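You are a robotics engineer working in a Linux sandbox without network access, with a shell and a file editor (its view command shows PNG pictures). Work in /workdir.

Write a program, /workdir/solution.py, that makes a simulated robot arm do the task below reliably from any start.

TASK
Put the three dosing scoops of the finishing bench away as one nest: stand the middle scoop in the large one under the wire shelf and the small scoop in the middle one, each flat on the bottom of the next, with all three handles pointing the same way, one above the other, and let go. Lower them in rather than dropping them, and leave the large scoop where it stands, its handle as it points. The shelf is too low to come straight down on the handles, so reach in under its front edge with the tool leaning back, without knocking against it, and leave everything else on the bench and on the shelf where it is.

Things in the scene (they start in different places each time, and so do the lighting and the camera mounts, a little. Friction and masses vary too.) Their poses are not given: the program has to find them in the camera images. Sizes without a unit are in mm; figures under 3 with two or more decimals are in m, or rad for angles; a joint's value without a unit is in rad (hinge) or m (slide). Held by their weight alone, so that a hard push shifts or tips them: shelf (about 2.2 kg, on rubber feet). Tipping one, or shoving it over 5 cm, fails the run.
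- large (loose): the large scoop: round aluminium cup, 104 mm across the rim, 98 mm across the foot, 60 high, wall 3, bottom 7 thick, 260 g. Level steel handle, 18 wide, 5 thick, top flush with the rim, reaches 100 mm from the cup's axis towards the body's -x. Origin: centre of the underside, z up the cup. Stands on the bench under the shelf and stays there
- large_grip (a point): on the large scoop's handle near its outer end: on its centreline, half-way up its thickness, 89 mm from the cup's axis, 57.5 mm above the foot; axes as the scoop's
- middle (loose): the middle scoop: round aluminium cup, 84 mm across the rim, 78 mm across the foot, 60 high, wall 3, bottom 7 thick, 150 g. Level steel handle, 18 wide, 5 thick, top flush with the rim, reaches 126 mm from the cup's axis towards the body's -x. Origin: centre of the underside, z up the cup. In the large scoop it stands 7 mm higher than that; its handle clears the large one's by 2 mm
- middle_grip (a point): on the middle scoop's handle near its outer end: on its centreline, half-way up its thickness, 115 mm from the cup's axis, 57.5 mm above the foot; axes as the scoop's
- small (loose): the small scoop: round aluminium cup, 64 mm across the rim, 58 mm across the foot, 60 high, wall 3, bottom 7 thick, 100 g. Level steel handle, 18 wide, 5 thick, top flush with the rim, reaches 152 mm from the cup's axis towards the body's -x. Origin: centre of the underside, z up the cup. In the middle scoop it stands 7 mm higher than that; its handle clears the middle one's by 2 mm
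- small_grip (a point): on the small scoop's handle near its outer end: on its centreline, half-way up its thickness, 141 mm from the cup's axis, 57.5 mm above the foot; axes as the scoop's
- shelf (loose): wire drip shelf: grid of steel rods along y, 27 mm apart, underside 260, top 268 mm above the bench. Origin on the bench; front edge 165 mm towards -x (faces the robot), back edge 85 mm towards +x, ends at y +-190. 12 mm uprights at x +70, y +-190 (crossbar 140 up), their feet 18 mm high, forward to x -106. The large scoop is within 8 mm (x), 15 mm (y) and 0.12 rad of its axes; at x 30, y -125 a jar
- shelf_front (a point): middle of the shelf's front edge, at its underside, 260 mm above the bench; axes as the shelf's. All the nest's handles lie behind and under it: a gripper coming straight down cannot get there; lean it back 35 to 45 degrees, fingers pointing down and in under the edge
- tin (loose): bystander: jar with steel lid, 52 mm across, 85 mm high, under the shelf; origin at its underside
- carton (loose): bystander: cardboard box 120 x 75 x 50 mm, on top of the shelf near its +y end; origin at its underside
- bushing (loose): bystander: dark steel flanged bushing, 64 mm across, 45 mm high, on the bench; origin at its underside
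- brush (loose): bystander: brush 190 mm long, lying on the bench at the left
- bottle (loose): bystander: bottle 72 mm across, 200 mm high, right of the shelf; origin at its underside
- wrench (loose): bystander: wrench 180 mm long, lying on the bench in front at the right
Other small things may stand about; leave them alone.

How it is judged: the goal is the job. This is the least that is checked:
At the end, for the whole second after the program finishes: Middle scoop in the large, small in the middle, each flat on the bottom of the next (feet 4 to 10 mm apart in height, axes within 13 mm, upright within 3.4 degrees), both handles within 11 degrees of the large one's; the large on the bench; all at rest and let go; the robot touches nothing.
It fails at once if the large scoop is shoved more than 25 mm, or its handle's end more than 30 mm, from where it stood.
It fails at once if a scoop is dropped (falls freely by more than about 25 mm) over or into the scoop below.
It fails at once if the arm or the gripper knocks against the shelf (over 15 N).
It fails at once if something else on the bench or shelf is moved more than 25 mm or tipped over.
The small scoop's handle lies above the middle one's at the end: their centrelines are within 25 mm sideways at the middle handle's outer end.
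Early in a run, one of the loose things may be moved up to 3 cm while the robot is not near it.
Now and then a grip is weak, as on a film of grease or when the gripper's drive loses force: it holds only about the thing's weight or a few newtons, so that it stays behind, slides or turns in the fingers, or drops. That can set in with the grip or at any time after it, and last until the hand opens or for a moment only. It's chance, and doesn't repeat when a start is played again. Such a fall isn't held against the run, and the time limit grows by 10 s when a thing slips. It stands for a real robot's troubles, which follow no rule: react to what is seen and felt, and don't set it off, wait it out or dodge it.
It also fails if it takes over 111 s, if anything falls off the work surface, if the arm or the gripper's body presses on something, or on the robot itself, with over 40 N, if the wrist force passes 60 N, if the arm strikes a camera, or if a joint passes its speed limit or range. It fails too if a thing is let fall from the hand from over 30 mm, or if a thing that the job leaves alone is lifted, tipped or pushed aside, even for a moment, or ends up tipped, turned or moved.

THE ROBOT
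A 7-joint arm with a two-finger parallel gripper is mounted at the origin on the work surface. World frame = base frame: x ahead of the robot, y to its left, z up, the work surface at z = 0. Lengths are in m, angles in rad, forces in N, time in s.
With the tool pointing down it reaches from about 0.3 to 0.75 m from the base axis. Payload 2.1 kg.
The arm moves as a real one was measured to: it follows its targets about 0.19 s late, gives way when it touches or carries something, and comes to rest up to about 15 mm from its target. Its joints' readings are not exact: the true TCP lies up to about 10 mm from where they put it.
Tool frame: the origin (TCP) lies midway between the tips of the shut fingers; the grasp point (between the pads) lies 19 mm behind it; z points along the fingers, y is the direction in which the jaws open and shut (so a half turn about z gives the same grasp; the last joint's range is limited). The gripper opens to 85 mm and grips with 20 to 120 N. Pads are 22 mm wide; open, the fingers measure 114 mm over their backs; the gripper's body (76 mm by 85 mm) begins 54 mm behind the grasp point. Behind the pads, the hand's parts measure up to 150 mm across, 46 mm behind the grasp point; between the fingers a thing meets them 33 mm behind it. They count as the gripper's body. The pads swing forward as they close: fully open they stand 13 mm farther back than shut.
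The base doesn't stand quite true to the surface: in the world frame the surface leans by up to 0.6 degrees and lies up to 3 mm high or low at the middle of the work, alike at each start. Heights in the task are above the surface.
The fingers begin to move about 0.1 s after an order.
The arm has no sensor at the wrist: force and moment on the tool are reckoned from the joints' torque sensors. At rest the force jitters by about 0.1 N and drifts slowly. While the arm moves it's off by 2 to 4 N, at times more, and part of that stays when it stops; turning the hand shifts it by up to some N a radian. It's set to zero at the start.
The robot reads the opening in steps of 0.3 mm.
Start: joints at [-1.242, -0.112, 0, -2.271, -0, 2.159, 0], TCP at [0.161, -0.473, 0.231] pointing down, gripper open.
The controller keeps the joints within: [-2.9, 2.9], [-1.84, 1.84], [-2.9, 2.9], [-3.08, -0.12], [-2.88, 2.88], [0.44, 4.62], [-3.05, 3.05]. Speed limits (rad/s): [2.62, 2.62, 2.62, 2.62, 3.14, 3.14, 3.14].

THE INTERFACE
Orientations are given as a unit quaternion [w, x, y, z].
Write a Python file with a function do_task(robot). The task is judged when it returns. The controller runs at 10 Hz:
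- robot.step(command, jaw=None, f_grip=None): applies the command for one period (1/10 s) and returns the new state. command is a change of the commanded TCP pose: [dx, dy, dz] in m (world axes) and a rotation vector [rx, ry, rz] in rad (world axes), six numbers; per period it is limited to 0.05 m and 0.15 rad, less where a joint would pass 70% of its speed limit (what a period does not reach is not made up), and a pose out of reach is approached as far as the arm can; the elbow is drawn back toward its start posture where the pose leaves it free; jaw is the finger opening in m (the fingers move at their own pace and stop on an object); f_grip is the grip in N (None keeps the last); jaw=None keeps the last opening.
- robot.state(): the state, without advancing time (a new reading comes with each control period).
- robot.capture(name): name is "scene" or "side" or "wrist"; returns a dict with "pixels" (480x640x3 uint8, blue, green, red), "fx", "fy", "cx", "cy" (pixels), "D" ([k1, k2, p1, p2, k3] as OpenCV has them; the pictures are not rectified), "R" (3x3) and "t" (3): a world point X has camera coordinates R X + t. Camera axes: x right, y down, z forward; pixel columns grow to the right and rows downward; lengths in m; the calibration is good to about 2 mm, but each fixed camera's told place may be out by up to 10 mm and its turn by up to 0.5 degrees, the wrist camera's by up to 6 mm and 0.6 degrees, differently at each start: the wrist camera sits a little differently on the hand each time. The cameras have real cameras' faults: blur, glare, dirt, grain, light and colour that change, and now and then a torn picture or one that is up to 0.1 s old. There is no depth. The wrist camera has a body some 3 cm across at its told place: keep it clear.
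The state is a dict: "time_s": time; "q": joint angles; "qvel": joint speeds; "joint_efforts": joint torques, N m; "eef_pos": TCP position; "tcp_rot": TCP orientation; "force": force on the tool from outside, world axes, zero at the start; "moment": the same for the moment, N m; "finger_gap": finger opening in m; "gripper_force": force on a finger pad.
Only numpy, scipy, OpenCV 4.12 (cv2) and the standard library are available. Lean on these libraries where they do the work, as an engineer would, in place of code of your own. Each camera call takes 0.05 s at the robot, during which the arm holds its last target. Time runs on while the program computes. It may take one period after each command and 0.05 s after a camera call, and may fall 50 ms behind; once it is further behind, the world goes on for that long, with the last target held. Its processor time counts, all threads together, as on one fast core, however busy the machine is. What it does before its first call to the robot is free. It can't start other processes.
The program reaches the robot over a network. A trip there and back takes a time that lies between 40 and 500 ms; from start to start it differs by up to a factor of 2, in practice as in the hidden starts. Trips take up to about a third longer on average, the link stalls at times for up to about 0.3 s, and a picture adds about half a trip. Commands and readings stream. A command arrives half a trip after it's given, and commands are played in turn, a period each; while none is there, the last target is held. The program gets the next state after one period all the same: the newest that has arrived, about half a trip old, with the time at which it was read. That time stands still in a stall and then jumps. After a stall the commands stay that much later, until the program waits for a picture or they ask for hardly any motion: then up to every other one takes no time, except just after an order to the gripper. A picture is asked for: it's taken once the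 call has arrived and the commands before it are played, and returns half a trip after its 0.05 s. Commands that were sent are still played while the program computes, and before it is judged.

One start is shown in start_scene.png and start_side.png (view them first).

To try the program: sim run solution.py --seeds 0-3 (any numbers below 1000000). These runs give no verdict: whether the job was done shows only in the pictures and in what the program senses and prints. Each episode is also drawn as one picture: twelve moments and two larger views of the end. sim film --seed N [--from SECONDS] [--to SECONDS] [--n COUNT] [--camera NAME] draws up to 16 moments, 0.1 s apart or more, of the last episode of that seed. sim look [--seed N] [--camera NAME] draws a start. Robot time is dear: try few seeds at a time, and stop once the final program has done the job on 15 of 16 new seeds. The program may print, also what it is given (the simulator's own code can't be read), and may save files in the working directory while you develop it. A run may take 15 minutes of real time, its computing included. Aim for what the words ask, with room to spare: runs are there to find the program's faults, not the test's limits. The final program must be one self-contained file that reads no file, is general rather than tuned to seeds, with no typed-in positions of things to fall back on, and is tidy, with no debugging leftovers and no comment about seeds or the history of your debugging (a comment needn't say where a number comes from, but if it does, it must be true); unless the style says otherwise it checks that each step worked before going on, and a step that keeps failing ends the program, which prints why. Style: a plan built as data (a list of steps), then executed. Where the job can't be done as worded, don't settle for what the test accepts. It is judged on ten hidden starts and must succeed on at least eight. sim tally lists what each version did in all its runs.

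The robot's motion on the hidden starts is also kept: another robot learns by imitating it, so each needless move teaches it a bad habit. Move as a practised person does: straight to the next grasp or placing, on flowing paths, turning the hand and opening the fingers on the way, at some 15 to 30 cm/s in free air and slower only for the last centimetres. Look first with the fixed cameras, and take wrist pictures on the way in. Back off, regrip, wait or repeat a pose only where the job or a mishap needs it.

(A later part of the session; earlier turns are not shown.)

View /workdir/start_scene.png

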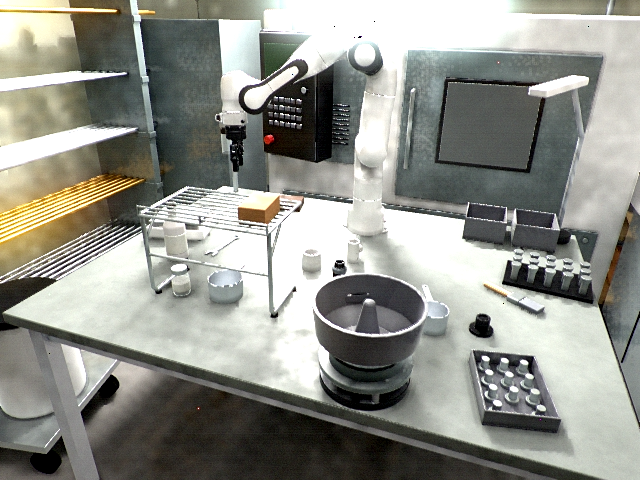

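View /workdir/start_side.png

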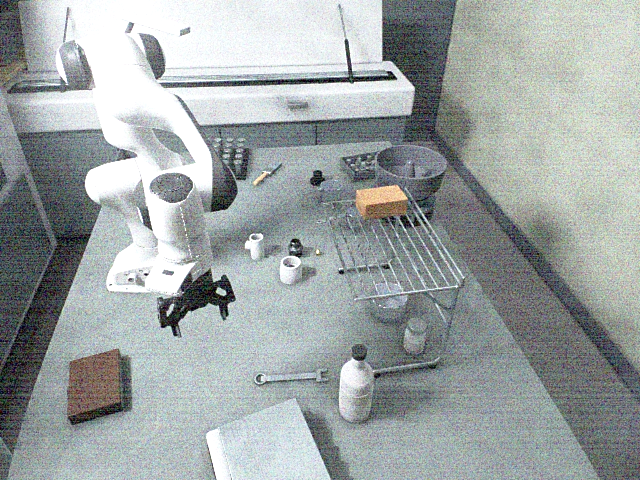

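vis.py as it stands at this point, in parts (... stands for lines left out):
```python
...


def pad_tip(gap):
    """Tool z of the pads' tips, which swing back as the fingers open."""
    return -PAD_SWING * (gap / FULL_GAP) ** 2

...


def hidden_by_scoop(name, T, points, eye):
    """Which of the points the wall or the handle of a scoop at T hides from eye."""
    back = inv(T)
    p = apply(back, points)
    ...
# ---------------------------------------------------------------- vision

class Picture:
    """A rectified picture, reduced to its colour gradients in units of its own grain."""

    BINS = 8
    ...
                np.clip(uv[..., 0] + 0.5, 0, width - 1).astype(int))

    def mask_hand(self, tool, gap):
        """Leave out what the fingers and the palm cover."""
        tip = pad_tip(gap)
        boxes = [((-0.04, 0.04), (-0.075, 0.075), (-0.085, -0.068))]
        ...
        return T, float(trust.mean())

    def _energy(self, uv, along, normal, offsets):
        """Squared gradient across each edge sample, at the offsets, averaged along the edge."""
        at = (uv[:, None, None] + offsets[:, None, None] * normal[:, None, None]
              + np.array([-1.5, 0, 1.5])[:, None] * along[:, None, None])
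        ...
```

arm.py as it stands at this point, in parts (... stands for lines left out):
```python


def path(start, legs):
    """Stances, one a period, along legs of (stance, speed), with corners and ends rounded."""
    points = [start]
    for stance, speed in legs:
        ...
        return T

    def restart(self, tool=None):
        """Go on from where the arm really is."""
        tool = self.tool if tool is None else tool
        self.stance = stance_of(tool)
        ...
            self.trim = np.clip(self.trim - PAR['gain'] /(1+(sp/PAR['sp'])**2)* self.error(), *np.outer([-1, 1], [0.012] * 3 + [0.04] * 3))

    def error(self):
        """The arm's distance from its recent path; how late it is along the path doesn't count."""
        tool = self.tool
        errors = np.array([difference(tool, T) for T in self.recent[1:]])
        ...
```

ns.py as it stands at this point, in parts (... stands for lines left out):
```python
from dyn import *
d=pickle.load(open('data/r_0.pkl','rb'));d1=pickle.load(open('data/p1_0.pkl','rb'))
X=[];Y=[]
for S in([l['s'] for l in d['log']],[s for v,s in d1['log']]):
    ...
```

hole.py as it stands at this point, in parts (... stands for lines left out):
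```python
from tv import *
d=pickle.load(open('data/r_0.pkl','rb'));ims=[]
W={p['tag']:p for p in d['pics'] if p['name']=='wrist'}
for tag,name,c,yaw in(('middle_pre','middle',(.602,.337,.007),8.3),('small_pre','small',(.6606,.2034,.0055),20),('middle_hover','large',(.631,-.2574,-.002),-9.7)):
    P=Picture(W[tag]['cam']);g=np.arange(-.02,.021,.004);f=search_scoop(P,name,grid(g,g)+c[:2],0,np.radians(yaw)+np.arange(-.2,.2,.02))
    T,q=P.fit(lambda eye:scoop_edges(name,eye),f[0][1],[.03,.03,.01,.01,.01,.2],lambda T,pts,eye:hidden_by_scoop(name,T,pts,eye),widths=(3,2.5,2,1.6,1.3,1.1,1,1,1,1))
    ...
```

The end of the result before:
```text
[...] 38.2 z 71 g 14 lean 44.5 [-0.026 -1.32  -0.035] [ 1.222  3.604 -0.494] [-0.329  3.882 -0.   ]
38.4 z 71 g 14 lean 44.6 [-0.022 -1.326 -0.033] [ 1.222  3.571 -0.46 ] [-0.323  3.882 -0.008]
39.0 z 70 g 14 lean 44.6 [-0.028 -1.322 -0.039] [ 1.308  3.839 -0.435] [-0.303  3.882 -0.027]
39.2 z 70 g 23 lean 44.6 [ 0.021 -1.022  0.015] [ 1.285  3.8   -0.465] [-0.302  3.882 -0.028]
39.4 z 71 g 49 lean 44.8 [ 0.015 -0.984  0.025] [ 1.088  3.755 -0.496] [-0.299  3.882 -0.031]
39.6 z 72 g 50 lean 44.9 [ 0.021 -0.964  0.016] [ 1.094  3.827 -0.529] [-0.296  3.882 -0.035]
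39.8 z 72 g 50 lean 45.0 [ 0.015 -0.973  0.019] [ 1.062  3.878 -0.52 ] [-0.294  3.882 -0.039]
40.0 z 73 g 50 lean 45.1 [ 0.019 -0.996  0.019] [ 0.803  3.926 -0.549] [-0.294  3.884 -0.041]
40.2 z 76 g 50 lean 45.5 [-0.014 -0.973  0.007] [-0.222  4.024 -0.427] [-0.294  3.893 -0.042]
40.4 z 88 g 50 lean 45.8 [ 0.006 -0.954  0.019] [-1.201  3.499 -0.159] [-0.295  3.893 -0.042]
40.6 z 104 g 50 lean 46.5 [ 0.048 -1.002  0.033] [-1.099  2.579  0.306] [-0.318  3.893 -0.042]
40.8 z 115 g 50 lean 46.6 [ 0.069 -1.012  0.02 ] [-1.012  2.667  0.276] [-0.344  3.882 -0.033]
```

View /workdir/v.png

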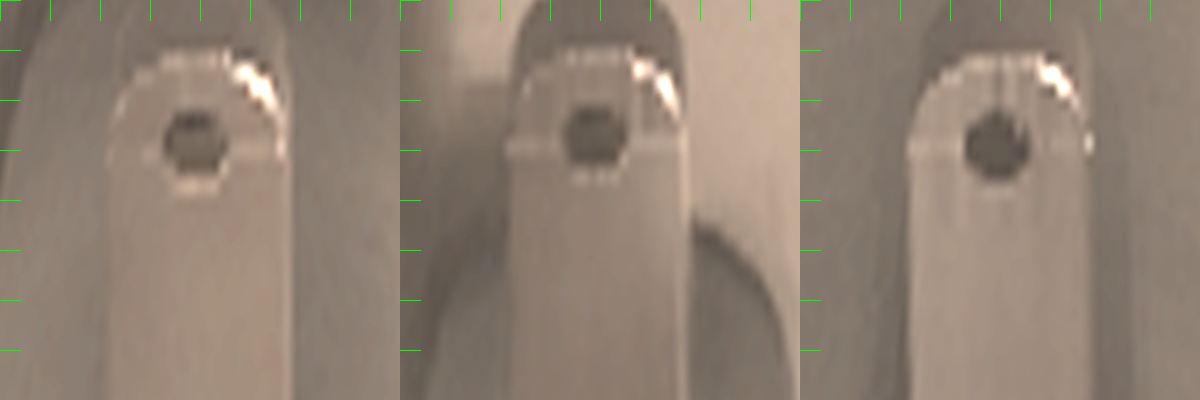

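```bash
cd /workdir; cat > solution.py <<'E'
"""Nest the three dosing scoops under the wire shelf.

The fixed cameras find the shelf and, roughly, the middle scoop. Everything exact is measured
with the wrist camera, by fitting edge models of the scoops: before a scoop is lowered, it and
the one below are seen in the same picture, so that the errors of arm and camera cancel.
Poses are 4x4 matrices; lengths are in m and angles in rad.
"""
from collections import Counter, namedtuple

import cv2
import numpy as np
from numpy.linalg import inv, norm
from scipy.ndimage import maximum_filter, uniform_filter1d
from scipy.spatial.transform import Rotation

cv2.setNumThreads(1)

# ---------------------------------------------------------------- sizes and settings

SCOOPS = ["large", "middle", "small"]                        # from the bottom of the nest up
RIM = {"large": 0.052, "middle": 0.042, "small": 0.032}      # radius of the rim
REACH = {"large": 0.100, "middle": 0.126, "small": 0.152}    # cup axis to handle end
CUP_HEIGHT, WALL, FLOOR = 0.060, 0.003, 0.007
HANDLE_HALF, HANDLE_MID, HOLE = 0.009, 0.0575, 0.0033
SHELF_FRONT, SHELF_UNDERSIDE, SHELF_POST, SHELF_END, SHELF_TOE = -0.165, 0.260, 0.070, 0.190, -0.106
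PAD_HALF, PAD_SWING, FULL_GAP, HAND_HALF = 0.011, 0.013, 0.085, 0.042
WEIGHT = {"middle": 1.5, "small": 1.0}                       # N

LEAN = np.radians(41)         # of the tool as it grips
SAG = np.radians(3)           # of a lifted scoop in the soft pads
GRIP_INSET, GRIP_DEPTH = 0.018, 0.005   # TCP from the handle's end, and below its middle
OPEN_GAP = 0.055
FIRM, EASED = 100.0, 20.0     # grip, N
TRAVEL_HEIGHT = 0.110         # of the empty hand's TCP
CARRY_HEIGHT = 0.080          # of a carried scoop's foot
FAST, NEAR, SLOW, CREEP = 0.25, 0.13, 0.055, 0.013          # m/s
PERIOD = 0.1
GOOD_MATCH = 0.25             # least edge score at which a thing counts as seen
TRIES = 4
LAST_START = 95.0             # s; no new attempt fits into the time after this


class Mishap(Exception):
    """A step did not do what it should have."""


# ---------------------------------------------------------------- poses

def pose(xyz=(0, 0, 0), yaw=0.0, pitch=0.0):
    T = np.eye(4)
    T[:3, :3] = Rotation.from_euler("ZY", [yaw, pitch]).as_matrix()
    T[:3, 3] = xyz
    return T


def poses(places):
    """Upright poses for rows of x, y, z and yaw."""
    T = np.tile(np.eye(4), (len(places), 1, 1))
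    T[:, :3, 3] = places[:, :3]
    T[:, 0, 0] = T[:, 1, 1] = np.cos(places[:, 3])
    T[:, 1, 0], T[:, 0, 1] = np.sin(places[:, 3]), -np.sin(places[:, 3])
    return T


def twist(change):
    """The pose made by a shift change[:3] and a rotation vector change[3:]."""
    T = np.eye(4)
    T[:3, :3], T[:3, 3] = Rotation.from_rotvec(change[3:]).as_matrix(), change[:3]
    return T


def difference(A, B):
    """Shift and rotation vector, in world axes, from pose B to pose A."""
    return np.r_[A[:3, 3] - B[:3, 3], Rotation.from_matrix(A[:3, :3] @ B[:3, :3].T).as_rotvec()]


def apply(T, points):
    return np.asarray(points) @ T[:3, :3].T + T[:3, 3]


def yaw_of(T):
    return np.arctan2(T[1, 0], T[0, 0])


def tilt_of(T):
    return np.arccos(np.clip(T[2, 2], -1, 1))


def upright(T):
    return pose(T[:3, 3], yaw_of(T))


def grid(*axes):
    return np.stack(np.meshgrid(*axes, indexing="ij"), axis=-1).reshape(-1, len(axes))


def span(half, step):
    return np.arange(-half, half + step / 2, step)


# A stance is a tool pose as six numbers: x, y, z, heading, lean and roll.

def tool_pose(stance):
    T = pose(stance[:3])
    T[:3, :3] = Rotation.from_euler("ZXY", [stance[3], stance[5], -stance[4]]).as_matrix() @ np.diag([1, -1, -1])
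    return T


def stance_of(T):
    heading, roll, pitch = Rotation.from_matrix(T[:3, :3] @ np.diag([1, -1, -1])).as_euler("ZXY")
    return np.r_[T[:3, 3], heading, -pitch, roll]


def shifted(stance, ahead=0.0, left=0.0, up=0.0):
    return stance + np.r_[apply(pose(yaw=stance[3]), [ahead, left, up]), 0, 0, 0]


def grip_of(name, turn=0.0, slide=0.0):
    """The tool's pose in a scoop's frame, once the scoop has turned nose down and slid outwards.

    Only the fingertips take the handle, at its end, so that they stay clear of the handle below.
    """
    pivot = pose([-REACH[name] + 0.014 - slide, 0, HANDLE_MID], pitch=-turn)
    return pivot @ tool_pose([GRIP_INSET - 0.014, 0, -GRIP_DEPTH, 0, LEAN, 0])


# ---------------------------------------------------------------- edge models
# A model has one row for each sample of an edge: its place and its direction.

def line(a, b, n):
    a, b = np.array(a, float), np.array(b, float)
    return np.c_[a + (np.arange(n)[:, None] + 0.5) / n * (b - a), np.tile((b - a) / norm(b - a), (n, 1))]


def arc(x, z, radius, start, stop, n):
    a = start + (stop - start) * (np.arange(n) + 0.5) / n
    c, s = np.cos(a), np.sin(a)
    return np.c_[x + radius * c, radius * s, np.full(n, z), -s, c, np.zeros(n)]


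def cup_edges(name, eye, n=14):
    """Rim, near foot and side outlines of a cup seen from eye, all in the cup's frame."""
    rim, foot = RIM[name], RIM[name] - WALL
    facing = np.arctan2(eye[1], eye[0])
    half = np.arccos(np.clip((foot + WALL * eye[2] / CUP_HEIGHT) / norm(eye[:2]), -1, 1))
    parts = [arc(0, CUP_HEIGHT - 0.0005, rim - WALL / 2, 0, 2 * np.pi, 4 * n),
             arc(0, 0, foot, facing - 0.9 * half, facing + 0.9 * half, 2 * n)]
    for a in (facing - half, facing + half):
        c, s = np.cos(a), np.sin(a)
        parts.append(line((foot * c, foot * s, 0.003), (rim * c, rim * s, CUP_HEIGHT - 0.004), n))
    return np.vstack(parts)


def handle_edges(name, eye=None, n=18):
    """Top outline and hole of a handle, and its lower edge where a flank faces the eye."""
    root, end = -RIM[name] - 0.002, -REACH[name] + HANDLE_HALF
    top = np.vstack([line((root, HANDLE_HALF, CUP_HEIGHT), (end, HANDLE_HALF, CUP_HEIGHT), n),
                     arc(end, CUP_HEIGHT, HANDLE_HALF, np.pi / 2, 3 * np.pi / 2, n // 2),
                     line((end, -HANDLE_HALF, CUP_HEIGHT), (root, -HANDLE_HALF, CUP_HEIGHT), n)])
    parts = [top, arc(end, CUP_HEIGHT, HOLE, 0, 2 * np.pi, 2 * n // 3)]
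    if eye is not None:
        facing = np.sum(np.c_[top[:, 4], -top[:, 3]] * (eye[:2] - top[:, :2]), axis=1) > 0
        parts.append(top[facing] - [0, 0, 2 * (CUP_HEIGHT - HANDLE_MID), 0, 0, 0])
    return np.vstack(parts)


def scoop_edges(name, eye):
    return np.vstack([cup_edges(name, eye), handle_edges(name, eye)])


def shelf_edges(n=12):
    """Centrelines of the front edge, the crossbar, the end rails, the uprights and the feet."""
    z = SHELF_UNDERSIDE + 0.004
    parts = [line((SHELF_FRONT, -SHELF_END, z), (SHELF_FRONT, SHELF_END, z), 2 * n),
             line((SHELF_POST, -SHELF_END, 0.14), (SHELF_POST, SHELF_END, 0.14), n)]
    for y in (-SHELF_END, SHELF_END):
        parts += [line((SHELF_FRONT, y, z), (SHELF_POST, y, z), n),
                  line((SHELF_POST, y, 0.04), (SHELF_POST, y, 0.25), n),
                  line((SHELF_TOE + 0.006, y, 0.012), (0.045, y, 0.012), n)]
    return np.vstack(parts)


def pad_tip(gap):
    """Tool z of the pads' tips, which swing back as the fingers open."""
    return -PAD_SWING * (gap / FULL_GAP) ** 2


def pad_edges(gap, n=10):
    """The outlines of the pads' tips that stand out against the bench, in the tool frame."""
    tip, parts = pad_tip(gap), []
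    for y in (-gap / 2, gap / 2):
        parts += [line((-0.009, y, tip), (0.009, y, tip), n),
                  line((PAD_HALF, y, tip - 0.003), (PAD_HALF, y, tip - 0.018), n // 2),
                  line((-PAD_HALF, y * 1.02, tip), (-PAD_HALF, y * 1.14, tip), n // 2)]
    return np.vstack(parts)


def hidden_by_scoop(name, T, points, eye):
    """Which of the points the wall or the handle of a scoop at T hides from eye."""
    p = apply(inv(T), points)
    ray = apply(inv(T), eye) - p
    ray /= norm(ray, axis=1, keepdims=True)
    a, b = np.sum(ray[:, :2] ** 2, axis=1) + 1e-9, np.sum(p[:, :2] * ray[:, :2], axis=1)
    root = b * b - a * (np.sum(p[:, :2] ** 2, axis=1) - (RIM[name] - WALL - 0.0005) ** 2)
    hidden = np.zeros(len(p), bool)
    for sign in (-1, 1):
        s = (-b + sign * np.sqrt(np.maximum(root, 0))) / a
        z = p[:, 2] + s * ray[:, 2]
        hidden |= (root > 0) & (s > 0.008) & (z > 0) & (z < CUP_HEIGHT - 0.001)
    s = (HANDLE_MID - p[:, 2]) / (ray[:, 2] + 1e-9)
    x, y, _ = (p + s[:, None] * ray).T
    return hidden | ((s * np.abs(ray[:, 2]) > 0.003) & (np.abs(y) < HANDLE_HALF + 0.001)
                     & (x < -RIM[name]) & (x > -REACH[name] - 0.003))


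# ---------------------------------------------------------------- vision

Match = namedtuple("Match", "score pose")
NO_MATCH = Match(0.0, np.eye(4))
NUDGE = 1e-4
NUDGES = [twist(NUDGE * change) for change in np.eye(6)]
STANDING = [0.03, 0.03, 0.008, 0.015, 0.015, 0.2]     # doubt about a pose, along and about its axes
IN_HAND = [0.004, 0.0015, 0.006, 0.012, 0.05, 0.012]


def best(matches):
    return max(matches, key=lambda match: match.score, default=NO_MATCH)


class Picture:
    """A rectified picture, reduced to its colour gradients in units of its own grain."""

    BINS = 8

    def __init__(self, shot):
        self.K = np.array([[shot["fx"], 0, shot["cx"]], [0, shot["fy"], shot["cy"]], [0, 0, 1]])
        self.view = np.eye(4)
        self.view[:3, :3], self.view[:3, 3] = shot["R"], shot["t"]
        pixels = shot["pixels"]
        if np.any(shot["D"]):
            pixels = cv2.undistort(pixels, self.K, np.asarray(shot["D"], float))
        colour = cv2.cvtColor(np.sqrt(pixels.astype(np.float32)), cv2.COLOR_BGR2YCrCb)
        colour = cv2.GaussianBlur(colour, (0, 0), 0.8)
        gx, gy = (cv2.Sobel(colour, cv2.CV_32F, *order) for order in ((1, 0), (0, 1)))
        grain = 1.5 * np.median(np.abs(gx[::6, ::6]), axis=(0, 1)) + 0.02
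        self.gx, self.gy = (cv2.transform(g, np.diag(1 / grain)) for g in (gx, gy))
        self.mask = np.zeros(pixels.shape[:2], np.uint8)
        self.mask[4:-4, 4:-4] = 1
        self._maps = None

    @property
    def eye(self):
        return inv(self.view)[:3, 3]

    def project(self, points):
        h = apply(self.view, points) @ self.K.T
        return h[..., :2] / np.maximum(h[..., 2:], 0.01)

    def pixel(self, uv):
        height, width = self.mask.shape
        return (np.clip(uv[..., 1] + 0.5, 0, height - 1).astype(int),
                np.clip(uv[..., 0] + 0.5, 0, width - 1).astype(int))

    def mask_hand(self, tool, gap):
        """Leave out what the fingers and the palm cover."""
        tip, half = pad_tip(gap), max(gap / 2, HANDLE_HALF)
        boxes = [((-0.04, 0.04), (-0.075, 0.075), (-0.085, -0.068))]
        for s in (-1, 1):
            boxes += [((-0.013, 0.013), (s * (half - 0.002), s * (half + 0.009)), (tip - 0.04, tip + 0.001)),
                      ((-0.011, 0.013), (s * half, s * (half + 0.016)), (tip - 0.07, tip - 0.012)),
                      ((-0.016, 0.020), (s * (half - 0.003), s * 0.075), (-0.085, tip - 0.040))]
        for box in boxes:
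            corners = np.round(self.project(apply(tool, grid(*box)))).astype(np.int32)
            cv2.fillConvexPoly(self.mask, cv2.convexHull(corners), 0)

    def maps(self):
        """For each direction, how much more a pixel looks like such an edge than its surroundings."""
        if self._maps is None:
            xx, yy, xy = (cv2.GaussianBlur(cv2.transform(g, np.ones((1, 3))), (0, 0), 0.9)
                          for g in (self.gx ** 2, self.gy ** 2, self.gx * self.gy))
            scale = self.mask / (xx + yy + 14.0)
            c, s = (xx - yy) * scale, 2 * xy * scale
            maps = []
            for a in 2 * np.pi * np.arange(self.BINS) / self.BINS:
                m = np.maximum(cv2.addWeighted(c, -np.cos(a), s, -np.sin(a), 0), 0) ** 2
                m = cv2.blur(cv2.dilate(m, np.ones((3, 3), np.uint8)), (3, 3))
                maps.append(m - 0.7 * cv2.blur(m, (21, 21)))
            self._maps = np.stack(maps)
        return self._maps

    def score(self, edges, candidates):
        """How well an edge model matches at each of the candidate poses."""
        cameras = (self.K @ self.view[:3] @ np.asarray(candidates)).astype(np.float32).reshape(-1, 4)
        ends = []
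        for points in (edges[:, :3], edges[:, :3] + 0.002 * edges[:, 3:]):
            h = (cameras @ np.c_[points, np.ones(len(points))].T.astype(np.float32)).reshape(-1, 3, len(points))
            ends.append(np.moveaxis(h[:, :2] / np.maximum(h[:, 2:], 0.01), 1, 2))
        along = ends[1] - ends[0]
        bins = np.round(np.arctan2(along[..., 1], along[..., 0]) * (self.BINS / np.pi)).astype(int)
        return self.maps()[(bins % self.BINS, *self.pixel(ends[0]))].mean(axis=1)

    def fit(self, model, start, doubt, hidden=None, widths=(3, 2.5, 2, 1.6, 1.3, 1.1, 1, 1, 1)):
        """Draw a body's visible edges onto those of the picture, by least squares with a prior."""
        T, weight = start, 1 / np.asarray(doubt) ** 2
        steps = np.linspace(-2.5, 2.5, 15)
        for width in widths:
            edges = model(apply(inv(T), self.eye))
            points = apply(T, edges[:, :3])
            seen = self.mask[self.pixel(self.project(points))] > 0
            if hidden is not None:
                seen &= ~hidden(T, points)
            if seen.sum() < 20:
                return Match(0.0, start)
            edges, points = edges[seen], points[seen]
            uv = self.project(points)
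            along = self.project(points + 0.001 * edges[:, 3:] @ T[:3, :3].T) - uv
            along /= norm(along, axis=1, keepdims=True) + 1e-9
            across = np.c_[-along[:, 1], along[:, 0]]
            energy = self._energy(uv, along, across, steps * width)
            pull = energy ** 0.75 * np.exp(-0.5 * steps ** 2)
            offset = 1.5 * width * (pull @ steps) / (pull.sum(axis=1) + 1e-9)
            strength = energy[:, 5:10].mean(axis=1)
            trust = strength / (strength + 10.0) / (0.6 * width) ** 2
            J = np.stack([np.sum(across * (self.project(apply(T @ nudge, edges[:, :3])) - uv), axis=1)
                          for nudge in NUDGES], axis=1) / NUDGE
            to_start = difference(inv(T) @ start, np.eye(4))
            T = T @ twist(np.linalg.solve(J.T @ (trust[:, None] * J) + np.diag(weight),
                                          J.T @ (trust * offset) + weight * to_start))
        return Match(float(self.score(edges, [T])[0]), T)

    def _energy(self, uv, along, across, offsets):
        """Squared gradient across each edge sample, at the offsets, averaged along the edge."""
        at = (uv[:, None, None] + offsets[:, None, None] * across[:, None, None]
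              + np.array([-1.5, 0, 1.5])[:, None] * along[:, None, None])
        at = at.reshape(len(uv), -1, 2).astype(np.float32)
        gx, gy = (cv2.remap(g, at, None, cv2.INTER_LINEAR).reshape(len(uv), len(offsets), 3, 3).mean(axis=2)
                  for g in (self.gx, self.gy))
        nx, ny = across[:, 0, None, None], across[:, 1, None, None]
        return np.maximum(np.sum((gx * nx + gy * ny) ** 2 - (gx * ny - gy * nx) ** 2, axis=2), 0)


def peaks(spots, scores, count, apart):
    """Indices of the best spots that lie apart from each other."""
    scores, found = scores.copy(), []
    for _ in range(count):
        found.append(np.argmax(scores))
        scores[norm(spots[:, :2] - spots[found[-1], :2], axis=1) < apart] = -np.inf
    return found


def cup_scores(picture, name, spots, z):
    """How well an upright cup matches on each of the spots."""
    to_eye = picture.eye[:2] - spots
    eye = np.array([np.median(norm(to_eye, axis=1)), 0, picture.eye[2] - z])
    places = np.c_[spots, np.full(len(spots), z), np.arctan2(to_eye[:, 1], to_eye[:, 0])]
    return picture.score(cup_edges(name, eye, 5), poses(places))


def fit_scoop(picture, name, start, doubt, others=None, model=scoop_edges, **options):
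    def hidden(T, points):
        scoops = {**(others or {}), name: T}
        return np.any([hidden_by_scoop(n, at, points, picture.eye) for n, at in scoops.items()], axis=0)
    return picture.fit(lambda eye: model(name, eye), start, doubt, hidden, **options)


def find_scoop(picture, name, spots, z, yaws, others=None, count=3):
    """The best match for a standing scoop: its cup is found first, then the way its handle points."""
    matches = []
    for i in peaks(spots, cup_scores(picture, name, spots, z), count, 0.015):
        cup = fit_scoop(picture, name, pose([*spots[i], z]), STANDING, others, cup_edges, widths=(3, 2, 1.5, 1.2))
        turned = poses(grid(*cup.pose[:3, 3:], yaws))
        start = turned[np.argmax(picture.score(handle_edges(name), turned))]
        matches.append(fit_scoop(picture, name, start, STANDING, others, widths=(2, 1.5, 1.2, 1, 1, 1)))
    return best(m for m in matches if abs(m.pose[2, 3] - z) < 0.016)


def find_near(picture, name, guess, radius, turn, others=None):
    spots = guess[:2, 3] + grid(span(radius, 0.004), span(radius, 0.004))
    return find_scoop(picture, name, spots, guess[2, 3], yaw_of(guess) + span(turn, 0.02), others, count=2)


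def find_held(picture, name, tool, others):
    """The best match for the scoop between the fingers, however it has turned or slid."""
    candidates = [tool @ inv(grip_of(name, turn, slide))
                  for turn, slide in grid(np.radians(np.arange(-9, 45, 1.5)), np.arange(-0.006, 0.013, 0.006))]
    eye = apply(inv(tool @ inv(grip_of(name, SAG))), picture.eye)
    edges = np.vstack([cup_edges(name, eye, 8)[32:], handle_edges(name, eye, 8)[-14:]])
    start = candidates[np.argmax(picture.score(edges, candidates))]
    return fit_scoop(picture, name, start, IN_HAND, others, widths=(2, 1.6, 1.3, 1.1, 1, 1))


def find_shelf(picture):
    places = grid(np.arange(0.4, 0.85, 0.009), span(0.6, 0.009), [0], span(0.15, 0.15))
    candidates = poses(places)
    return best(picture.fit(lambda eye: shelf_edges(), candidates[i], [0.03, 0.03, 0.005, 0.006, 0.006, 0.2])
                for i in peaks(places, picture.score(shelf_edges(3), candidates), 5, 0.02))


def sight_scoop(pictures, name, allowed):
    """A rough pose for a scoop from the fixed cameras together, each given a little slack."""
    xs, ys = np.arange(0.3, 0.8, 0.005), span(0.6, 0.005)
    spots = grid(xs, ys)
    scores = [cup_scores(picture, name, spots, 0.0) for picture in pictures]
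    joint = sum(maximum_filter(s.reshape(len(xs), -1), 5) for s in scores).ravel()
    matches = []
    for i in peaks(spots, np.where(allowed(spots), joint, -1), 3, 0.04):
        close = np.flatnonzero(norm(spots - spots[i], axis=1) < 0.016)
        cups = [spots[close[np.argmax(s[close])]] for s in scores]
        yaws = np.arctan2(spots[i, 1], spots[i, 0]) + span(0.8, 0.04)
        handles = sum(picture.score(handle_edges(name), poses(grid(*cup[:, None], [0], yaws)))
                      for picture, cup in zip(pictures, cups))
        matches.append(Match((joint[i] + handles.max()) / 4, pose([*np.mean(cups, axis=0), 0], yaws[handles.argmax()])))
    return best(matches)


# ---------------------------------------------------------------- the arm

# Links as (a, d, alpha) in Craig's convention, with a rough mass at each link's origin.
LINKS = [(0, 0.333, 0), (0, 0, -np.pi / 2), (0, 0.316, np.pi / 2), (0.0825, 0, np.pi / 2),
         (-0.0825, 0.384, -np.pi / 2), (0, 0, np.pi / 2), (0.088, 0, np.pi / 2)]
LINK_MASS = [0, 0, 3.0, 3.5, 1.5, 1.0, 1.0]
TOOL_LENGTH, HAND_CENTRE, HAND_MASS = 0.2804, 0.13, 1.85    # from the last joint
JOINT_STEP = 0.6 * PERIOD * np.array([2.62] * 4 + [3.14] * 3)
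WRIST_RADIUS = 0.228     # with the wrist much nearer to the shoulder, the elbow meets its stop

# The controlled arm as springs, dampers and dry friction, fitted to recorded motions.
JOINT_SPRING = np.diag([49.7, 11.7, 80.1, 14.1, 19.4, 18.7, 9.1])
TOOL_SPRING = np.diag([151.0] * 3 + [6.6] * 3)
JOINT_DAMPER = np.diag([9.0, 3.8, 16.5, 3.6, 3.5, 2.9, 1.85])
TOOL_DAMPER = np.diag([23.6] * 3 + [1.75] * 3)
JOINT_FRICTION = np.array([0.92, 0.21, 0.49, 0.66, 0.63, 0.48, 0.28])
TRIM_LIMIT = np.array([0.02] * 3 + [0.05] * 3)


def jacobian_and_inertia(q):
    T, frames = np.eye(4), []
    for (a, d, alpha), angle in zip(LINKS, q):
        ca, sa, c, s = np.cos(alpha), np.sin(alpha), np.cos(angle), np.sin(angle)
        T = T @ np.array([[c, -s, 0, a], [s * ca, c * ca, -sa, -d * sa], [s * sa, c * sa, ca, d * ca], [0, 0, 0, 1]])
        frames.append(T)
    axes, origins = np.array(frames)[:, :3, 2], np.array(frames)[:, :3, 3]
    points = np.vstack([origins, origins[-1] + np.outer([HAND_CENTRE, TOOL_LENGTH], axes[-1])])
    speeds = np.cross(axes, points[:, None] - origins) * np.tri(9, 7)[..., None]
    inertia = np.einsum("p,pik,pjk->ij", [*LINK_MASS, HAND_MASS, 0], speeds, speeds) + 0.11 * np.eye(7)
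    return np.vstack([speeds[-1].T, axes.T]), inertia


def within_reach(stance):
    """The stance, moved forward if it would fold the elbow too far."""
    wrist = apply(tool_pose(stance), [-LINKS[6][0], 0, -TOOL_LENGTH]) - [0, 0, LINKS[0][1]]
    least = np.sqrt(max(WRIST_RADIUS ** 2 - wrist[1] ** 2 - wrist[2] ** 2, 0))
    return stance + np.r_[max(least - wrist[0], 0) if least else 0, np.zeros(5)]


def path(start, legs):
    """Stances, one a period, along legs of (stance, speed), with corners and ends rounded."""
    points = [start]
    for stance, speed in legs:
        change = stance - points[-1]
        duration = max(norm(change[:3]) / speed, np.abs(change[3:]).max() / 0.6)
        points += list(np.linspace(points[-1], stance, max(round(2 * duration / PERIOD), 1) + 1)[1:])
    points = np.array([start] * 6 + [within_reach(p) for p in points[1:] + [points[-1]] * 6])
    for size in (9, 5):
        points = uniform_filter1d(points, size, axis=0, mode="nearest")
    return points[::-2][::-1][1:]


class Arm:
    """Follows stances closely: allows for inertia, drag and friction, and trims away what is left."""

    def __init__(self, robot):
        self.robot = robot
        self.state = robot.state()
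        self.command = self.tool
        self.trim = np.zeros(6)
        self.jaw, self.grip, self.weight = OPEN_GAP, FIRM, 0.0
        self.restart(self.tool)

    @property
    def tool(self):
        T = pose(self.state["eef_pos"])
        T[:3, :3] = Rotation.from_quat(self.state["tcp_rot"], scalar_first=True).as_matrix()
        return T

    @property
    def pitch_moment(self):
        """The moment that pulls the hand's nose down: the cleanest sign of a load."""
        return -self.tool[:3, 1] @ self.state["moment"]

    def restart(self, tool):
        """Go on from where the arm really is."""
        self.stance, self.recent = stance_of(tool), [tool] * 9

    def move(self, legs, until=None):
        """Follow the legs; brake and return True as soon as until() holds."""
        stances = path(self.stance, legs)
        for stance, following in zip(stances, [*stances[1:], stances[-1]]):
            change = stance - self.stance
            self.step(stance, following)
            if until is not None and until():
                for share in (0.6, 0.3, 0.0):
                    self.step(self.stance + share * change, self.stance + 1.4 * share * change, trim=False)
                return True
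        return False

    def wait(self, periods, until=None):
        for _ in range(periods):
            self.step(self.stance, self.stance, trim=False)
            if until is not None and until():
                return True
        return False

    def step(self, stance, following, trim=True):
        goal = tool_pose(stance)
        J, _ = jacobian_and_inertia(self.state["q"])
        speed = norm(J[:3] @ self.state["qvel"])
        J, inertia = jacobian_and_inertia(self.state["q"] + np.linalg.pinv(J, 0.01) @ difference(goal, self.tool))
        inverse = np.linalg.pinv(J, 0.01)
        before, after = (inverse @ difference(*pair) / PERIOD
                         for pair in ((goal, self.recent[0]), (tool_pose(following), goal)))
        speeds = (before + after) / 2 + (np.eye(7) - inverse @ J) @ self.state["qvel"]
        torques = (inertia @ (after - before) / PERIOD + (JOINT_DAMPER + J.T @ TOOL_DAMPER @ J) @ speeds
                   + 0.9 * JOINT_FRICTION * np.tanh(speeds / 0.02) + self.weight * (J[2] - 0.1 * J[4]))
        lead = J @ np.linalg.solve(JOINT_SPRING + J.T @ TOOL_SPRING @ J, torques) + self.trim
        change = difference(goal, self.command) + lead
        change /= max(1, norm(change[:3]) / 0.048, norm(change[3:]) / 0.14, *np.abs(inverse @ change) / JOINT_STEP)
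        self.state = self.robot.step(change, jaw=self.jaw, f_grip=self.grip)
        self.command[:3, 3] += change[:3]
        self.command[:3, :3] = twist(change)[:3, :3] @ self.command[:3, :3]
        self.stance, self.recent = stance, [goal] + self.recent[:-1]
        if trim:
            self.trim = np.clip(self.trim - 0.1 / (1 + (speed / 0.05) ** 2) * self.error(), -TRIM_LIMIT, TRIM_LIMIT)

    def error(self):
        """The arm's distance from its recent path; how late it is along the path doesn't count."""
        errors = np.array([difference(self.tool, T) for T in self.recent[1:]])
        errors = np.linspace(errors[:-1], errors[1:], 10).reshape(-1, 6)
        return errors[np.argmin(norm(errors * [1, 1, 1, 0.1, 0.1, 0.1], axis=1))]


# ---------------------------------------------------------------- the job

def below(name):
    return SCOOPS[SCOOPS.index(name) - 1]


class Job:
    """What is known of the bench, and the steps of the plan. A step raises Mishap if it fails."""

    def __init__(self, robot):
        self.robot, self.arm = robot, Arm(robot)
        self.shelf = None
        self.scoops = {}                 # last known poses
        self.nest = ["large"]            # the scoops that are in place
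        self.held = None                 # name of the scoop in the hand
        self.hold = None                 # the tool's pose in that scoop's frame
        self.told_mount = self.mount = None
        self.empty_moment = 0.0

    # ---- seeing and feeling

    def look(self):
        """A wrist picture, and the tool's pose when it was taken."""
        picture = Picture(self.robot.capture("wrist"))
        self.arm.state = self.robot.state()
        tool = inv(picture.view) @ self.told_mount
        picture.view = self.mount @ inv(tool)
        picture.mask_hand(tool, self.arm.state["finger_gap"])
        self.arm.restart(tool)
        return picture, tool

    def observe(self, measure, complaint):
        """Look until measure(picture, tool) is content; a picture may be torn or blurred."""
        for _ in range(3):
            if measure(*self.look()):
                return
        raise Mishap(complaint)

    def nested(self):
        return {name: self.scoops[name] for name in self.nest}

    def open_bench(self, spots):
        """Which spots are clear of the shelf and have room for the leaning hand before them."""
        x, y, _ = apply(inv(self.shelf), np.c_[spots, np.zeros(len(spots))]).T
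        distance = norm(spots, axis=1)
        return ((np.abs(y) > SHELF_END + 0.04) | (x < SHELF_FRONT)) & (distance > 0.55) & (distance < 0.85)

    def find_anywhere(self, picture, name):
        spots = grid(np.arange(0.4, 0.8, 0.005), span(0.6, 0.005))
        spots = spots[norm(spots - picture.eye[:2], axis=1) < 0.5]
        for other, T in self.scoops.items():
            if other != name:
                spots = spots[norm(spots - T[:2, 3], axis=1) > RIM[other] + RIM[name] - 0.01]
        return find_scoop(picture, name, spots[norm(spots, axis=1) > 0.5], 0.0, span(1.2, 0.02), count=5)

    def measure_nest(self, picture, hiding):
        """Update the poses of the scoops in the nest; True if all were seen."""
        others = {**self.nested(), **hiding}
        if len(self.nest) == 1 and self.held:
            large = find_near(picture, "large", self.scoops["large"], 0.05, 0.25, others)
        else:
            rough = fit_scoop(picture, "large", self.scoops["large"], STANDING[:5] + [1e-3], others, cup_edges,
                              widths=(7, 5, 4, 3))
            large = fit_scoop(picture, "large", rough.pose, STANDING[:5] + [1e-3], others, cup_edges)
        found = {"large": large}
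        for name in self.nest[1:]:
            carried = large.pose @ inv(self.scoops["large"]) @ self.scoops[name]
            found[name] = self.find_seated(picture, name, found[below(name)].pose, carried,
                                           {**others, **{n: match.pose for n, match in found.items()}})
        if min(match.score for match in found.values()) < GOOD_MATCH:
            return False
        self.scoops.update({name: upright(match.pose) for name, match in found.items()})
        return True

    @staticmethod
    def find_seated(picture, name, lower, guess, others):
        """The best match for a scoop that stands on the floor of the one at pose lower."""
        turn = yaw_of(inv(lower) @ guess)
        candidates = lower @ poses(grid(span(0.008, 0.002), span(0.008, 0.002), [FLOOR], turn + span(0.3, 0.03)))
        edges = np.vstack([cup_edges(name, apply(inv(lower), picture.eye), 8)[:32], handle_edges(name)])
        start = candidates[np.argmax(picture.score(edges, candidates))]
        return fit_scoop(picture, name, start, [0.004, 0.004, 0.0007, 0.004, 0.004, 0.1], others,
                         widths=(1.5, 1.2, 1, 1, 1))

    def measure_both(self, picture, tool):
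        """Update the held scoop's pose in the hand, and the nest; True if all were seen."""
        held = find_held(picture, self.held, tool, self.nested())
        if held.score < GOOD_MATCH or not self.measure_nest(picture, {self.held: held.pose}):
            return False
        self.hold = inv(held.pose) @ tool
        return True

    def turn_in_hand(self):
        """How much further the held scoop hangs nose down than a well held one."""
        return stance_of(self.hold)[4] - LEAN - SAG

    def load(self):
        """The share of the held scoop's weight that the hand bears."""
        return (self.arm.pitch_moment - self.empty_moment) / (0.3 * WEIGHT[self.held])

    def handle_in_fingers(self):
        return 0.008 < self.arm.state["finger_gap"] < 0.022

    # ---- ways

    def shelf_gap(self, stance):
        """Distance from the top of the leaning hand to the shelf's front edge."""
        x, _, z = apply(inv(self.shelf), stance[:3])
        lean = stance[4]
        return (SHELF_UNDERSIDE - z) * np.sin(lean) - (x - SHELF_FRONT) * np.cos(lean) - HAND_HALF

    def way_to(self, start, goal, speed=FAST):
        """Legs from start to goal that keep hand and scoop well clear where they pass the shelf's ends."""
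        legs = []
        (_, y0, _), (_, y1, _) = apply(inv(self.shelf), [start[:3], goal[:3]])
        for share in sorted((end - y0) / (y1 - y0 + 1e-9) for end in (-SHELF_END - 0.02, SHELF_END + 0.02)):
            if 0 < share < 1:
                door = start + share * (goal - start)
                to_post = SHELF_POST - apply(inv(self.shelf), door[:3])[0]
                if self.held:
                    to_post -= REACH[self.held] - GRIP_INSET + RIM[self.held]
                legs.append((shifted(door, min(0, (self.shelf_gap(door) - 0.04) * 1.4, to_post - 0.05)), speed))
        return legs + [(goal, speed)]

    def way_down_from_start(self):
        """Lean the tool first and sink then, so that shoulder and wrist never stretch out together."""
        start = self.arm.stance
        x, y, _ = apply(self.shelf, [SHELF_FRONT - 0.07, 0, 0])
        low = np.array([x, y, TRAVEL_HEIGHT + 0.015, np.arctan2(y, x), LEAN, 0])
        heading, radius = (start[3] + low[3]) / 2, norm(start[:2])
        leaning = np.array([radius * np.cos(heading), radius * np.sin(heading), start[2], heading, LEAN, 0])
        return [(leaning, FAST), (low, FAST)]

    def travel(self, goal):
        legs = self.way_down_from_start() if self.arm.stance[4] < LEAN / 2 else []
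        self.arm.move(legs + self.way_to(legs[-1][0] if legs else self.arm.stance, goal))

    def grasp_stance(self, name):
        T = self.scoops[name]
        return stance_of((T if tilt_of(T) > 0.07 else upright(T)) @ grip_of(name))

    def stance_over_nest(self, ahead, left, rise):
        """The stance that holds the scoop rise above its seat, nose up if the shelf calls for it."""
        lower = self.scoops[below(self.held)]
        heading = (yaw_of(lower) + yaw_of(self.scoops["large"])) / 2
        seat = pose(lower[:3, 3], heading) @ pose([ahead, left, FLOOR + rise])
        droop = max(self.turn_in_hand() - np.radians(5), 0)
        for tip in np.radians(np.arange(0, 9, 0.5)):
            stance = stance_of(seat @ pose([0, 0, tip * RIM[self.held]], pitch=droop - tip) @ self.hold)
            if self.shelf_gap(stance) > 0.012:
                break
        return stance

    # ---- steps

    def survey(self, name):
        """Find the shelf and the first scoop with the fixed cameras, and the fingers with the wrist's."""
        pictures = [Picture(self.robot.capture(camera)) for camera in ("scene", "side")]
        wrist = Picture(self.robot.capture("wrist"))
        state = self.arm.state = self.robot.state()
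        tool, pads = self.arm.tool, pad_edges(state["finger_gap"])
        candidates = tool @ poses(grid(*[span(0.008, 0.002)] * 3, [0]))
        fingers = wrist.fit(lambda eye: pads, candidates[np.argmax(wrist.score(pads, candidates))],
                            [0.005] * 3 + [1e-4] * 3)
        if fingers.score < 0.45:
            raise Mishap("the wrist camera does not show the fingers")
        self.told_mount, self.mount = wrist.view @ tool, wrist.view @ fingers.pose

        shelves = [find_shelf(picture) for picture in pictures]
        places = np.array([[*match.pose[:2, 3], yaw_of(match.pose)] for match in shelves])
        if min(match.score for match in shelves) < 0.2 or norm(places[0, :2] - places[1, :2]) > 0.06:
            raise Mishap("the fixed cameras do not agree on the shelf")
        x, y, yaw = places.mean(axis=0)
        self.shelf = self.scoops["large"] = pose([x, y, 0], yaw)
        for picture, match in zip(pictures, shelves):
            picture.view = picture.view @ pose(match.pose[:3, 3] - self.shelf[:3, 3])
        self.scoops[name] = sight_scoop(pictures, name, self.open_bench).pose

    def approach(self, name):
        """Go to just short of the scoop's handle and measure the scoop from there."""
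        self.arm.jaw = OPEN_GAP
        outlooks = [np.array([0.48 * np.cos(a), 0.48 * np.sin(a), 0.13, a, LEAN, 0]) for a in (0.2, 0.7, -0.5)]
        for _ in range(6):
            if name in self.scoops:
                self.travel(shifted(self.grasp_stance(name), -0.03, 0, 0.055))
            elif outlooks:
                self.travel(outlooks.pop(0))
            else:
                break
            if self.spot(name) and norm((self.grasp_stance(name) - self.arm.stance)[:2]) < 0.075:
                return
        raise Mishap(f"the {name} scoop is not to be found standing within reach")

    def spot(self, name):
        """Look for a loose scoop where it was thought to be, then anywhere in view."""
        guess = self.scoops.pop(name, None)
        for _ in range(2):
            picture, _ = self.look()
            match = NO_MATCH if guess is None else find_near(picture, name, guess, 0.05, 0.7)
            if match.score < GOOD_MATCH + 0.07:
                match = best([match, self.find_anywhere(picture, name)])
            if match.score >= GOOD_MATCH:
                self.scoops[name] = match.pose
                for other in set(SCOOPS) - set(self.scoops):
                    match = self.find_anywhere(picture, other)
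                    if match.score >= GOOD_MATCH:
                        self.scoops[other] = match.pose
                return True
        return False

    def grasp(self, name):
        arm, stance = self.arm, self.grasp_stance(name)
        under_shelf = abs(apply(inv(self.shelf), stance[:3])[1]) < SHELF_END + 0.06
        if norm(within_reach(stance) - stance) > 0.004 or under_shelf and self.shelf_gap(stance) < 0.015:
            raise Mishap(f"the hand cannot get at the {name} scoop's handle")
        arm.move([(shifted(stance, -0.01, 0, 0.02), NEAR), (stance, SLOW)])
        self.empty_moment = arm.pitch_moment
        arm.jaw, arm.grip = 0.0, FIRM
        arm.wait(14, until=lambda: arm.state["finger_gap"] < 0.022 and arm.state["gripper_force"] > 0.5 * FIRM)
        if not self.handle_in_fingers():
            raise Mishap(f"the fingers did not close on the {name} scoop's handle")
        self.held, self.hold = name, grip_of(name, SAG)

    def carry(self, name):
        """Lift the scoop and bring it in under the shelf, to just beside the nest."""
        arm, light = self.arm, []

        def slipped():
            if arm.state["eef_pos"][2] > lifted[2] - 0.05:
                light.append(self.load() < 0.5)
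            return not self.handle_in_fingers() or light[-2:] == [True, True]

        arm.weight = WEIGHT[name]
        lifted = shifted(arm.stance, 0, 0, CARRY_HEIGHT) + [0, 0, 0, 0, SAG, 0]
        beside = self.stance_over_nest(-0.045, 0.10, CARRY_HEIGHT - FLOOR)
        if arm.move([(lifted, 0.18)] + self.way_to(lifted, beside), until=slipped):
            raise Mishap(f"the {name} scoop slipped in the fingers")
        self.observe(self.measure_both, f"the {name} scoop and the nest are not both to be seen")
        if abs(self.turn_in_hand()) > np.radians(6):
            raise Mishap(f"the {name} scoop has turned in the fingers")

    def line_up(self, name):
        """Hold the scoop over the mouth of the one below, and measure the two against each other."""
        self.arm.move([(self.stance_over_nest(-0.005, 0, CUP_HEIGHT - FLOOR + 0.015), NEAR)],
                      until=lambda: not self.handle_in_fingers())
        self.check_over_nest(name)

    def check_over_nest(self, name):
        if not self.handle_in_fingers():
            raise Mishap(f"the {name} scoop slipped out of the fingers")
        self.observe(self.measure_both, f"the {name} scoop and the nest are not both to be seen")

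    def lower(self, name):
        """Lower the scoop until the one below takes its weight; aim anew if it meets the rim."""
        arm, rim = self.arm, CUP_HEIGHT - FLOOR
        for _ in range(3):
            legs = self.way_into_nest(name)
            seat, loads = legs[-1][0][2] + 0.007, []

            def touched():
                loads.append(self.load())
                height = arm.state["eef_pos"][2] - seat
                borne = np.mean(loads[-2:]) < np.median(loads) - (0.3 if height < 0.008 else 0.6)
                return borne and (height < 0.008 or height > rim - 0.012 and arm.grip == FIRM)

            if not arm.move(legs, until=lambda: touched() or not self.handle_in_fingers()):
                arm.wait(3, until=touched)
            if arm.state["eef_pos"][2] - seat < 0.012:
                return
            self.check_over_nest(name)
        raise Mishap(f"the {name} scoop does not go into the {below(name)} one")

    def way_into_nest(self, name):
        arm, rim = self.arm, CUP_HEIGHT - FLOOR
        mouth = self.stance_over_nest(0, 0, rim + 0.007)
        if norm((mouth - arm.stance)[:2]) < 0.004 and arm.stance[2] < mouth[2]:
            mouth = arm.stance
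        if self.turn_in_hand() > np.radians(6):
            # A drooping scoop is led in by its foot, and set straight by the floor it meets.
            arm.grip, self.hold = EASED, grip_of(name, SAG)
            mouth[2] = min(mouth[2], arm.stance[2])
        return [(mouth, SLOW), (self.stance_over_nest(0, 0, 0.010), 0.07),
                (self.stance_over_nest(0, 0, 0.002), 0.03), (self.stance_over_nest(0, 0, -0.007), CREEP)]

    def release(self, name):
        """Let go, draw back, and see that the scoop sits as it should."""
        self.let_go()
        if not self.in_nest(name):
            raise Mishap(f"the {name} scoop does not sit flat and in line in the {below(name)} one")

    def in_nest(self, name):
        """Whether the scoop is seen to be in its place. If it is in the nest at all, its pose is noted."""
        earlier, self.scoops[name] = self.scoops[name], self.scoops[below(name)]
        self.nest.append(name)
        seated = any(self.measure_nest(self.look()[0], {}) for _ in range(2))
        if not seated:
            self.scoops[name] = earlier
        elif all(abs(yaw_of(inv(T) @ self.scoops[name])) < np.radians(8) for T in self.nested().values()):
            return True
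        self.nest.pop()
        return False

    def let_go(self):
        arm = self.arm
        arm.restart(arm.tool)
        arm.jaw, arm.weight, self.held = OPEN_GAP, 0.0, None
        arm.wait(3)
        rise = max(TRAVEL_HEIGHT + 0.005 - arm.stance[2], 0)
        arm.move([(shifted(arm.stance, -0.05, 0, rise) * [1, 1, 1, 1, 1, 0], NEAR)])

    # ---- mishaps

    def recover(self, name):
        """Get the hand empty and clear, so that the scoop can be fetched again."""
        if self.held:
            resting = upright(self.arm.tool @ inv(grip_of(name)))
            resting[2, 3] = 0.0
            over_nest = norm((resting - self.scoops["large"])[:2, 3]) < RIM["large"]
            if self.handle_in_fingers() and not over_nest:
                resting = self.free_place(name, resting)
                self.put_down(name, resting)
            self.scoops[name] = resting
            self.let_go()
            if over_nest:
                self.in_nest(name)
        elif self.arm.jaw < OPEN_GAP:
            self.let_go()

    def free_place(self, name, near):
        """The pose nearest to near at which the scoop stands clear of the others and the shelf's feet."""
        things = [apply(self.shelf, line((SHELF_TOE, y, 0), (SHELF_POST, y, 0), 20)[:, :3])
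                  for y in (-SHELF_END, SHELF_END)]
        things += [apply(T, scoop_edges(other, np.array([-1.0, 0, 1]))[:, :3])
                   for other, T in self.scoops.items() if other != name]
        things = np.vstack(things)[:, :2]
        shifts = grid(span(0.02, 0.01), span(0.16, 0.01))
        for shift in shifts[np.argsort(norm(shifts, axis=1))]:
            T = pose([*shift, 0]) @ near
            x, y = (np.c_[things, np.zeros(len(things)), np.ones(len(things))] @ inv(T).T)[:, :2].T
            beside_handle = (np.abs(y) < 0.05) & (x < -RIM[name] - 0.05)
            if np.hypot(x - np.clip(x, -0.04, 0), y).min() > RIM[name] + 0.012 and not beside_handle.any():
                return T
        return near

    def put_down(self, name, resting):
        """Stand the scoop on the bench, with the grip eased so that the bench can set it straight."""
        arm, stance = self.arm, stance_of(resting @ grip_of(name))
        above = np.r_[stance[:2], max(arm.stance[2], stance[2]), stance[3:]]
        arm.grip, arm.weight = EASED, 0.0
        arm.move([(above, NEAR), (shifted(stance, 0, 0, 0.012), 0.08), (stance, 0.04)])


# ---------------------------------------------------------------- the plan

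Step = namedtuple("Step", "action scoop retry_from")

PLAN = [Step(Job.survey, "middle", Job.survey)] + [
    Step(action, scoop, Job.approach)
    for scoop in ("middle", "small")
    for action in (Job.approach, Job.grasp, Job.carry, Job.line_up, Job.lower, Job.release)]


def do_task(robot):
    job, failures, index = Job(robot), Counter(), 0
    while index < len(PLAN):
        step = PLAN[index]
        try:
            if step.scoop not in job.nest:
                step.action(job, step.scoop)
            index += 1
        except Mishap as mishap:
            print(f"{job.arm.state['time_s']:.1f} s, {step.action.__name__}: {mishap}")
            job.recover(step.scoop)
            failures[step] += 1
            if step.scoop not in job.nest and (failures[step] >= TRIES or job.arm.state["time_s"] > LAST_START):
                print(f"Giving up: {mishap}.")
                return
            index = [(s.action, s.scoop) for s in PLAN].index((step.retry_from, step.scoop))
    print("The three scoops are nested.")
E
cat > tv2.py <<'E'
import pickle,time,sys,glob
from solution import *
np.set_printoptions(precision=1,suppress=True,linewidth=200)
def sh(n,m): print('   ',n,'%.2f'%m.score,m.pose[:3,3]*1e3,np.degrees(Rotation.from_matrix(m.pose[:3,:3]).as_euler('ZYX')))
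class Replay:
    def __init__(s,pics): s.q=list(pics);s.s=pics[0]['s']
    def state(s): return s.s
    def capture(s,n): p=s.q.pop(0);assert p['name']==n;s.s=p['s'];return p['cam']
if __name__=='__main__':
  for f in sorted(glob.glob('data/p1_*'))+['data/r_0.pkl']:
    d=pickle.load(open(f,'rb'));r=Replay(d['pics'][:3]);j=Job(r);t=time.time();j.survey('middle')
    print(f,round(time.time()-t,2),difference(inv(j.told_mount)@j.mount,np.eye(4))[:3]*1e3);sh('shelf',Match(0,j.shelf));sh('rough',Match(0,j.scoops['middle']))
    for p in d['pics']:
        if p['name']=='wrist' and p['tag'] in('C','D','middle_pre','small_pre'):
            r.q=[p];P,tool=j.look();j.scoops={'large':j.shelf}
            for n in('middle','small'):
                t=time.time();m=j.find_anywhere(P,n);sh(f"{p['tag']} {n} {time.time()-t:.2f}s",m)
                if m.score>.25:j.scoops[n]=m.pose
            j.scoops['small2']=j.scoops.get('small',np.eye(4));RIM['small2']=.032;sh('      false small',j.find_anywhere(P,'small'))
E
python3 tv2.py
```

```text
data/p1_0.pkl 0.27 [ 3.5  4.5 -3.2]
    shelf 0.00 [ 636.6 -242.2    0. ] [-0.9  0.   0. ]
    rough 0.00 [615. 340.   0.] [29.3  0.   0. ]
    C middle 0.08s 0.38 [604.8 323.7   4.7] [16.9 -0.8  0.1]
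    C small 0.07s 0.44 [628.9 161.    6.8] [ 8.6 -1.2  1.6]
          false small 0.17 [562.1 498.   -2.3] [52.9  1.6  0.5]
    D middle 0.08s 0.35 [606.1 328.2   2.2] [-65.   -0.6   0.1]
    D small 0.07s 0.41 [625.3 165.2   4.5] [ 9.  -0.9  0.5]
          false small 0.19 [592.7 500.4 -10. ] [39.6 -0.9  2. ]
data/p1_1.pkl 0.21 [ 0.5  0.4 -5. ]
    shelf 0.00 [ 657.1 -263.8    0. ] [2.1 0.  0. ]
    rough 0.00 [620.  317.5   0. ] [4.4 0.  0. ]
    C middle 0.08s 0.50 [601.3 330.4  -3. ] [ 3.9 -2.1 -1.3]
    C small 0.07s 0.53 [634.8 175.4   6.2] [12.  -0.6  0.5]
          false small 0.14 [562.3 389.1   4.4] [68.1 -0.6  1.5]
    D middle 0.09s 0.56 [594.6 330.9   0.4] [ 4.7 -1.6 -0.8]
    D small 0.07s 0.48 [631.6 179.8   3.9] [12.7 -1.4  0.3]
          false small 0.18 [633.8 267.4  -4.8] [32.  -0.5  0.7]
data/p1_2.pkl 0.24 [ 5.6 -0.3 -1.7]
    shelf 0.00 [ 642.  -251.9    0. ] [-4.4  0.   0. ]
    rough 0.00 [607.5 340.    0. ] [8.9 0.  0. ]
    C middle 0.09s 0.53 [606.1 339.1   2. ] [ 7.7 -1.6  0.6]
    C small 0.08s 0.48 [654.8 199.5  10.1] [19.5 -0.6  0.2]
          false small 0.16 [562.9 390.9   8. ] [58.3 -0.2 -1.1]
    D middle 0.09s 0.52 [602.3 340.8   1. ] [ 8.6 -0.8 -0.2]
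    D small 0.07s 0.41 [657.6 205.8   2.7] [19.7 -0.6  1.3]
          false small 0.24 [594.5 261.6   4.5] [-74.4  -1.1  -3.4]
data/p1_3.pkl 0.25 [0.  0.4 2.4]
    shelf 0.00 [ 654.1 -259.     0. ] [-3.1  0.   0. ]
    rough 0.00 [607.5 345.    0. ] [25.3  0.   0. ]
    C middle 0.08s 0.41 [605.7 363.9   3.6] [16.5 -0.7  1. ]
    C small 0.07s 0.42 [648.2 177.5  10.3] [ 7.6 -0.6 -1.7]
          false small 0.18 [554.8 488.    0.2] [52.9  1.6  0.7]
    D middle 0.08s 0.42 [609.8 369.8  -0.6] [-52.1   0.2  -3.8]
    D small 0.07s 0.48 [651.3 185.4   4.3] [ 7.7 -0.8  0.5]
          false small 0.22 [542.9 464.4   9.3] [-73.3   0.1  -0. ]
data/r_0.pkl 0.24 [ 5.6 -0.3 -1.7]
    shelf 0.00 [ 642.  -251.9    0. ] [-4.4  0.   0. ]
    rough 0.00 [607.5 340.    0. ] [8.9 0.  0. ]
    middle_pre middle 0.08s 0.52 [601.6 337.3   7.4] [ 8.3 -0.   1.1]
    middle_pre small 0.07s 0.37 [665.6 204.8   6.3] [18.9 -1.  -0.8]
          false small 0.20 [601.4 264.9   1.5] [-70.    0.6  -2.4]
    small_pre middle 0.09s 0.26 [689.6 219.6  -5.7] [23.5  1.4  0.8]
    small_pre small 0.07s 0.23 [707.1 148.5   3.6] [-81.4  -1.3  -2.4]
          false small 0.23 [707.1 148.5   3.6] [-81.4  -1.3  -2.4]
```

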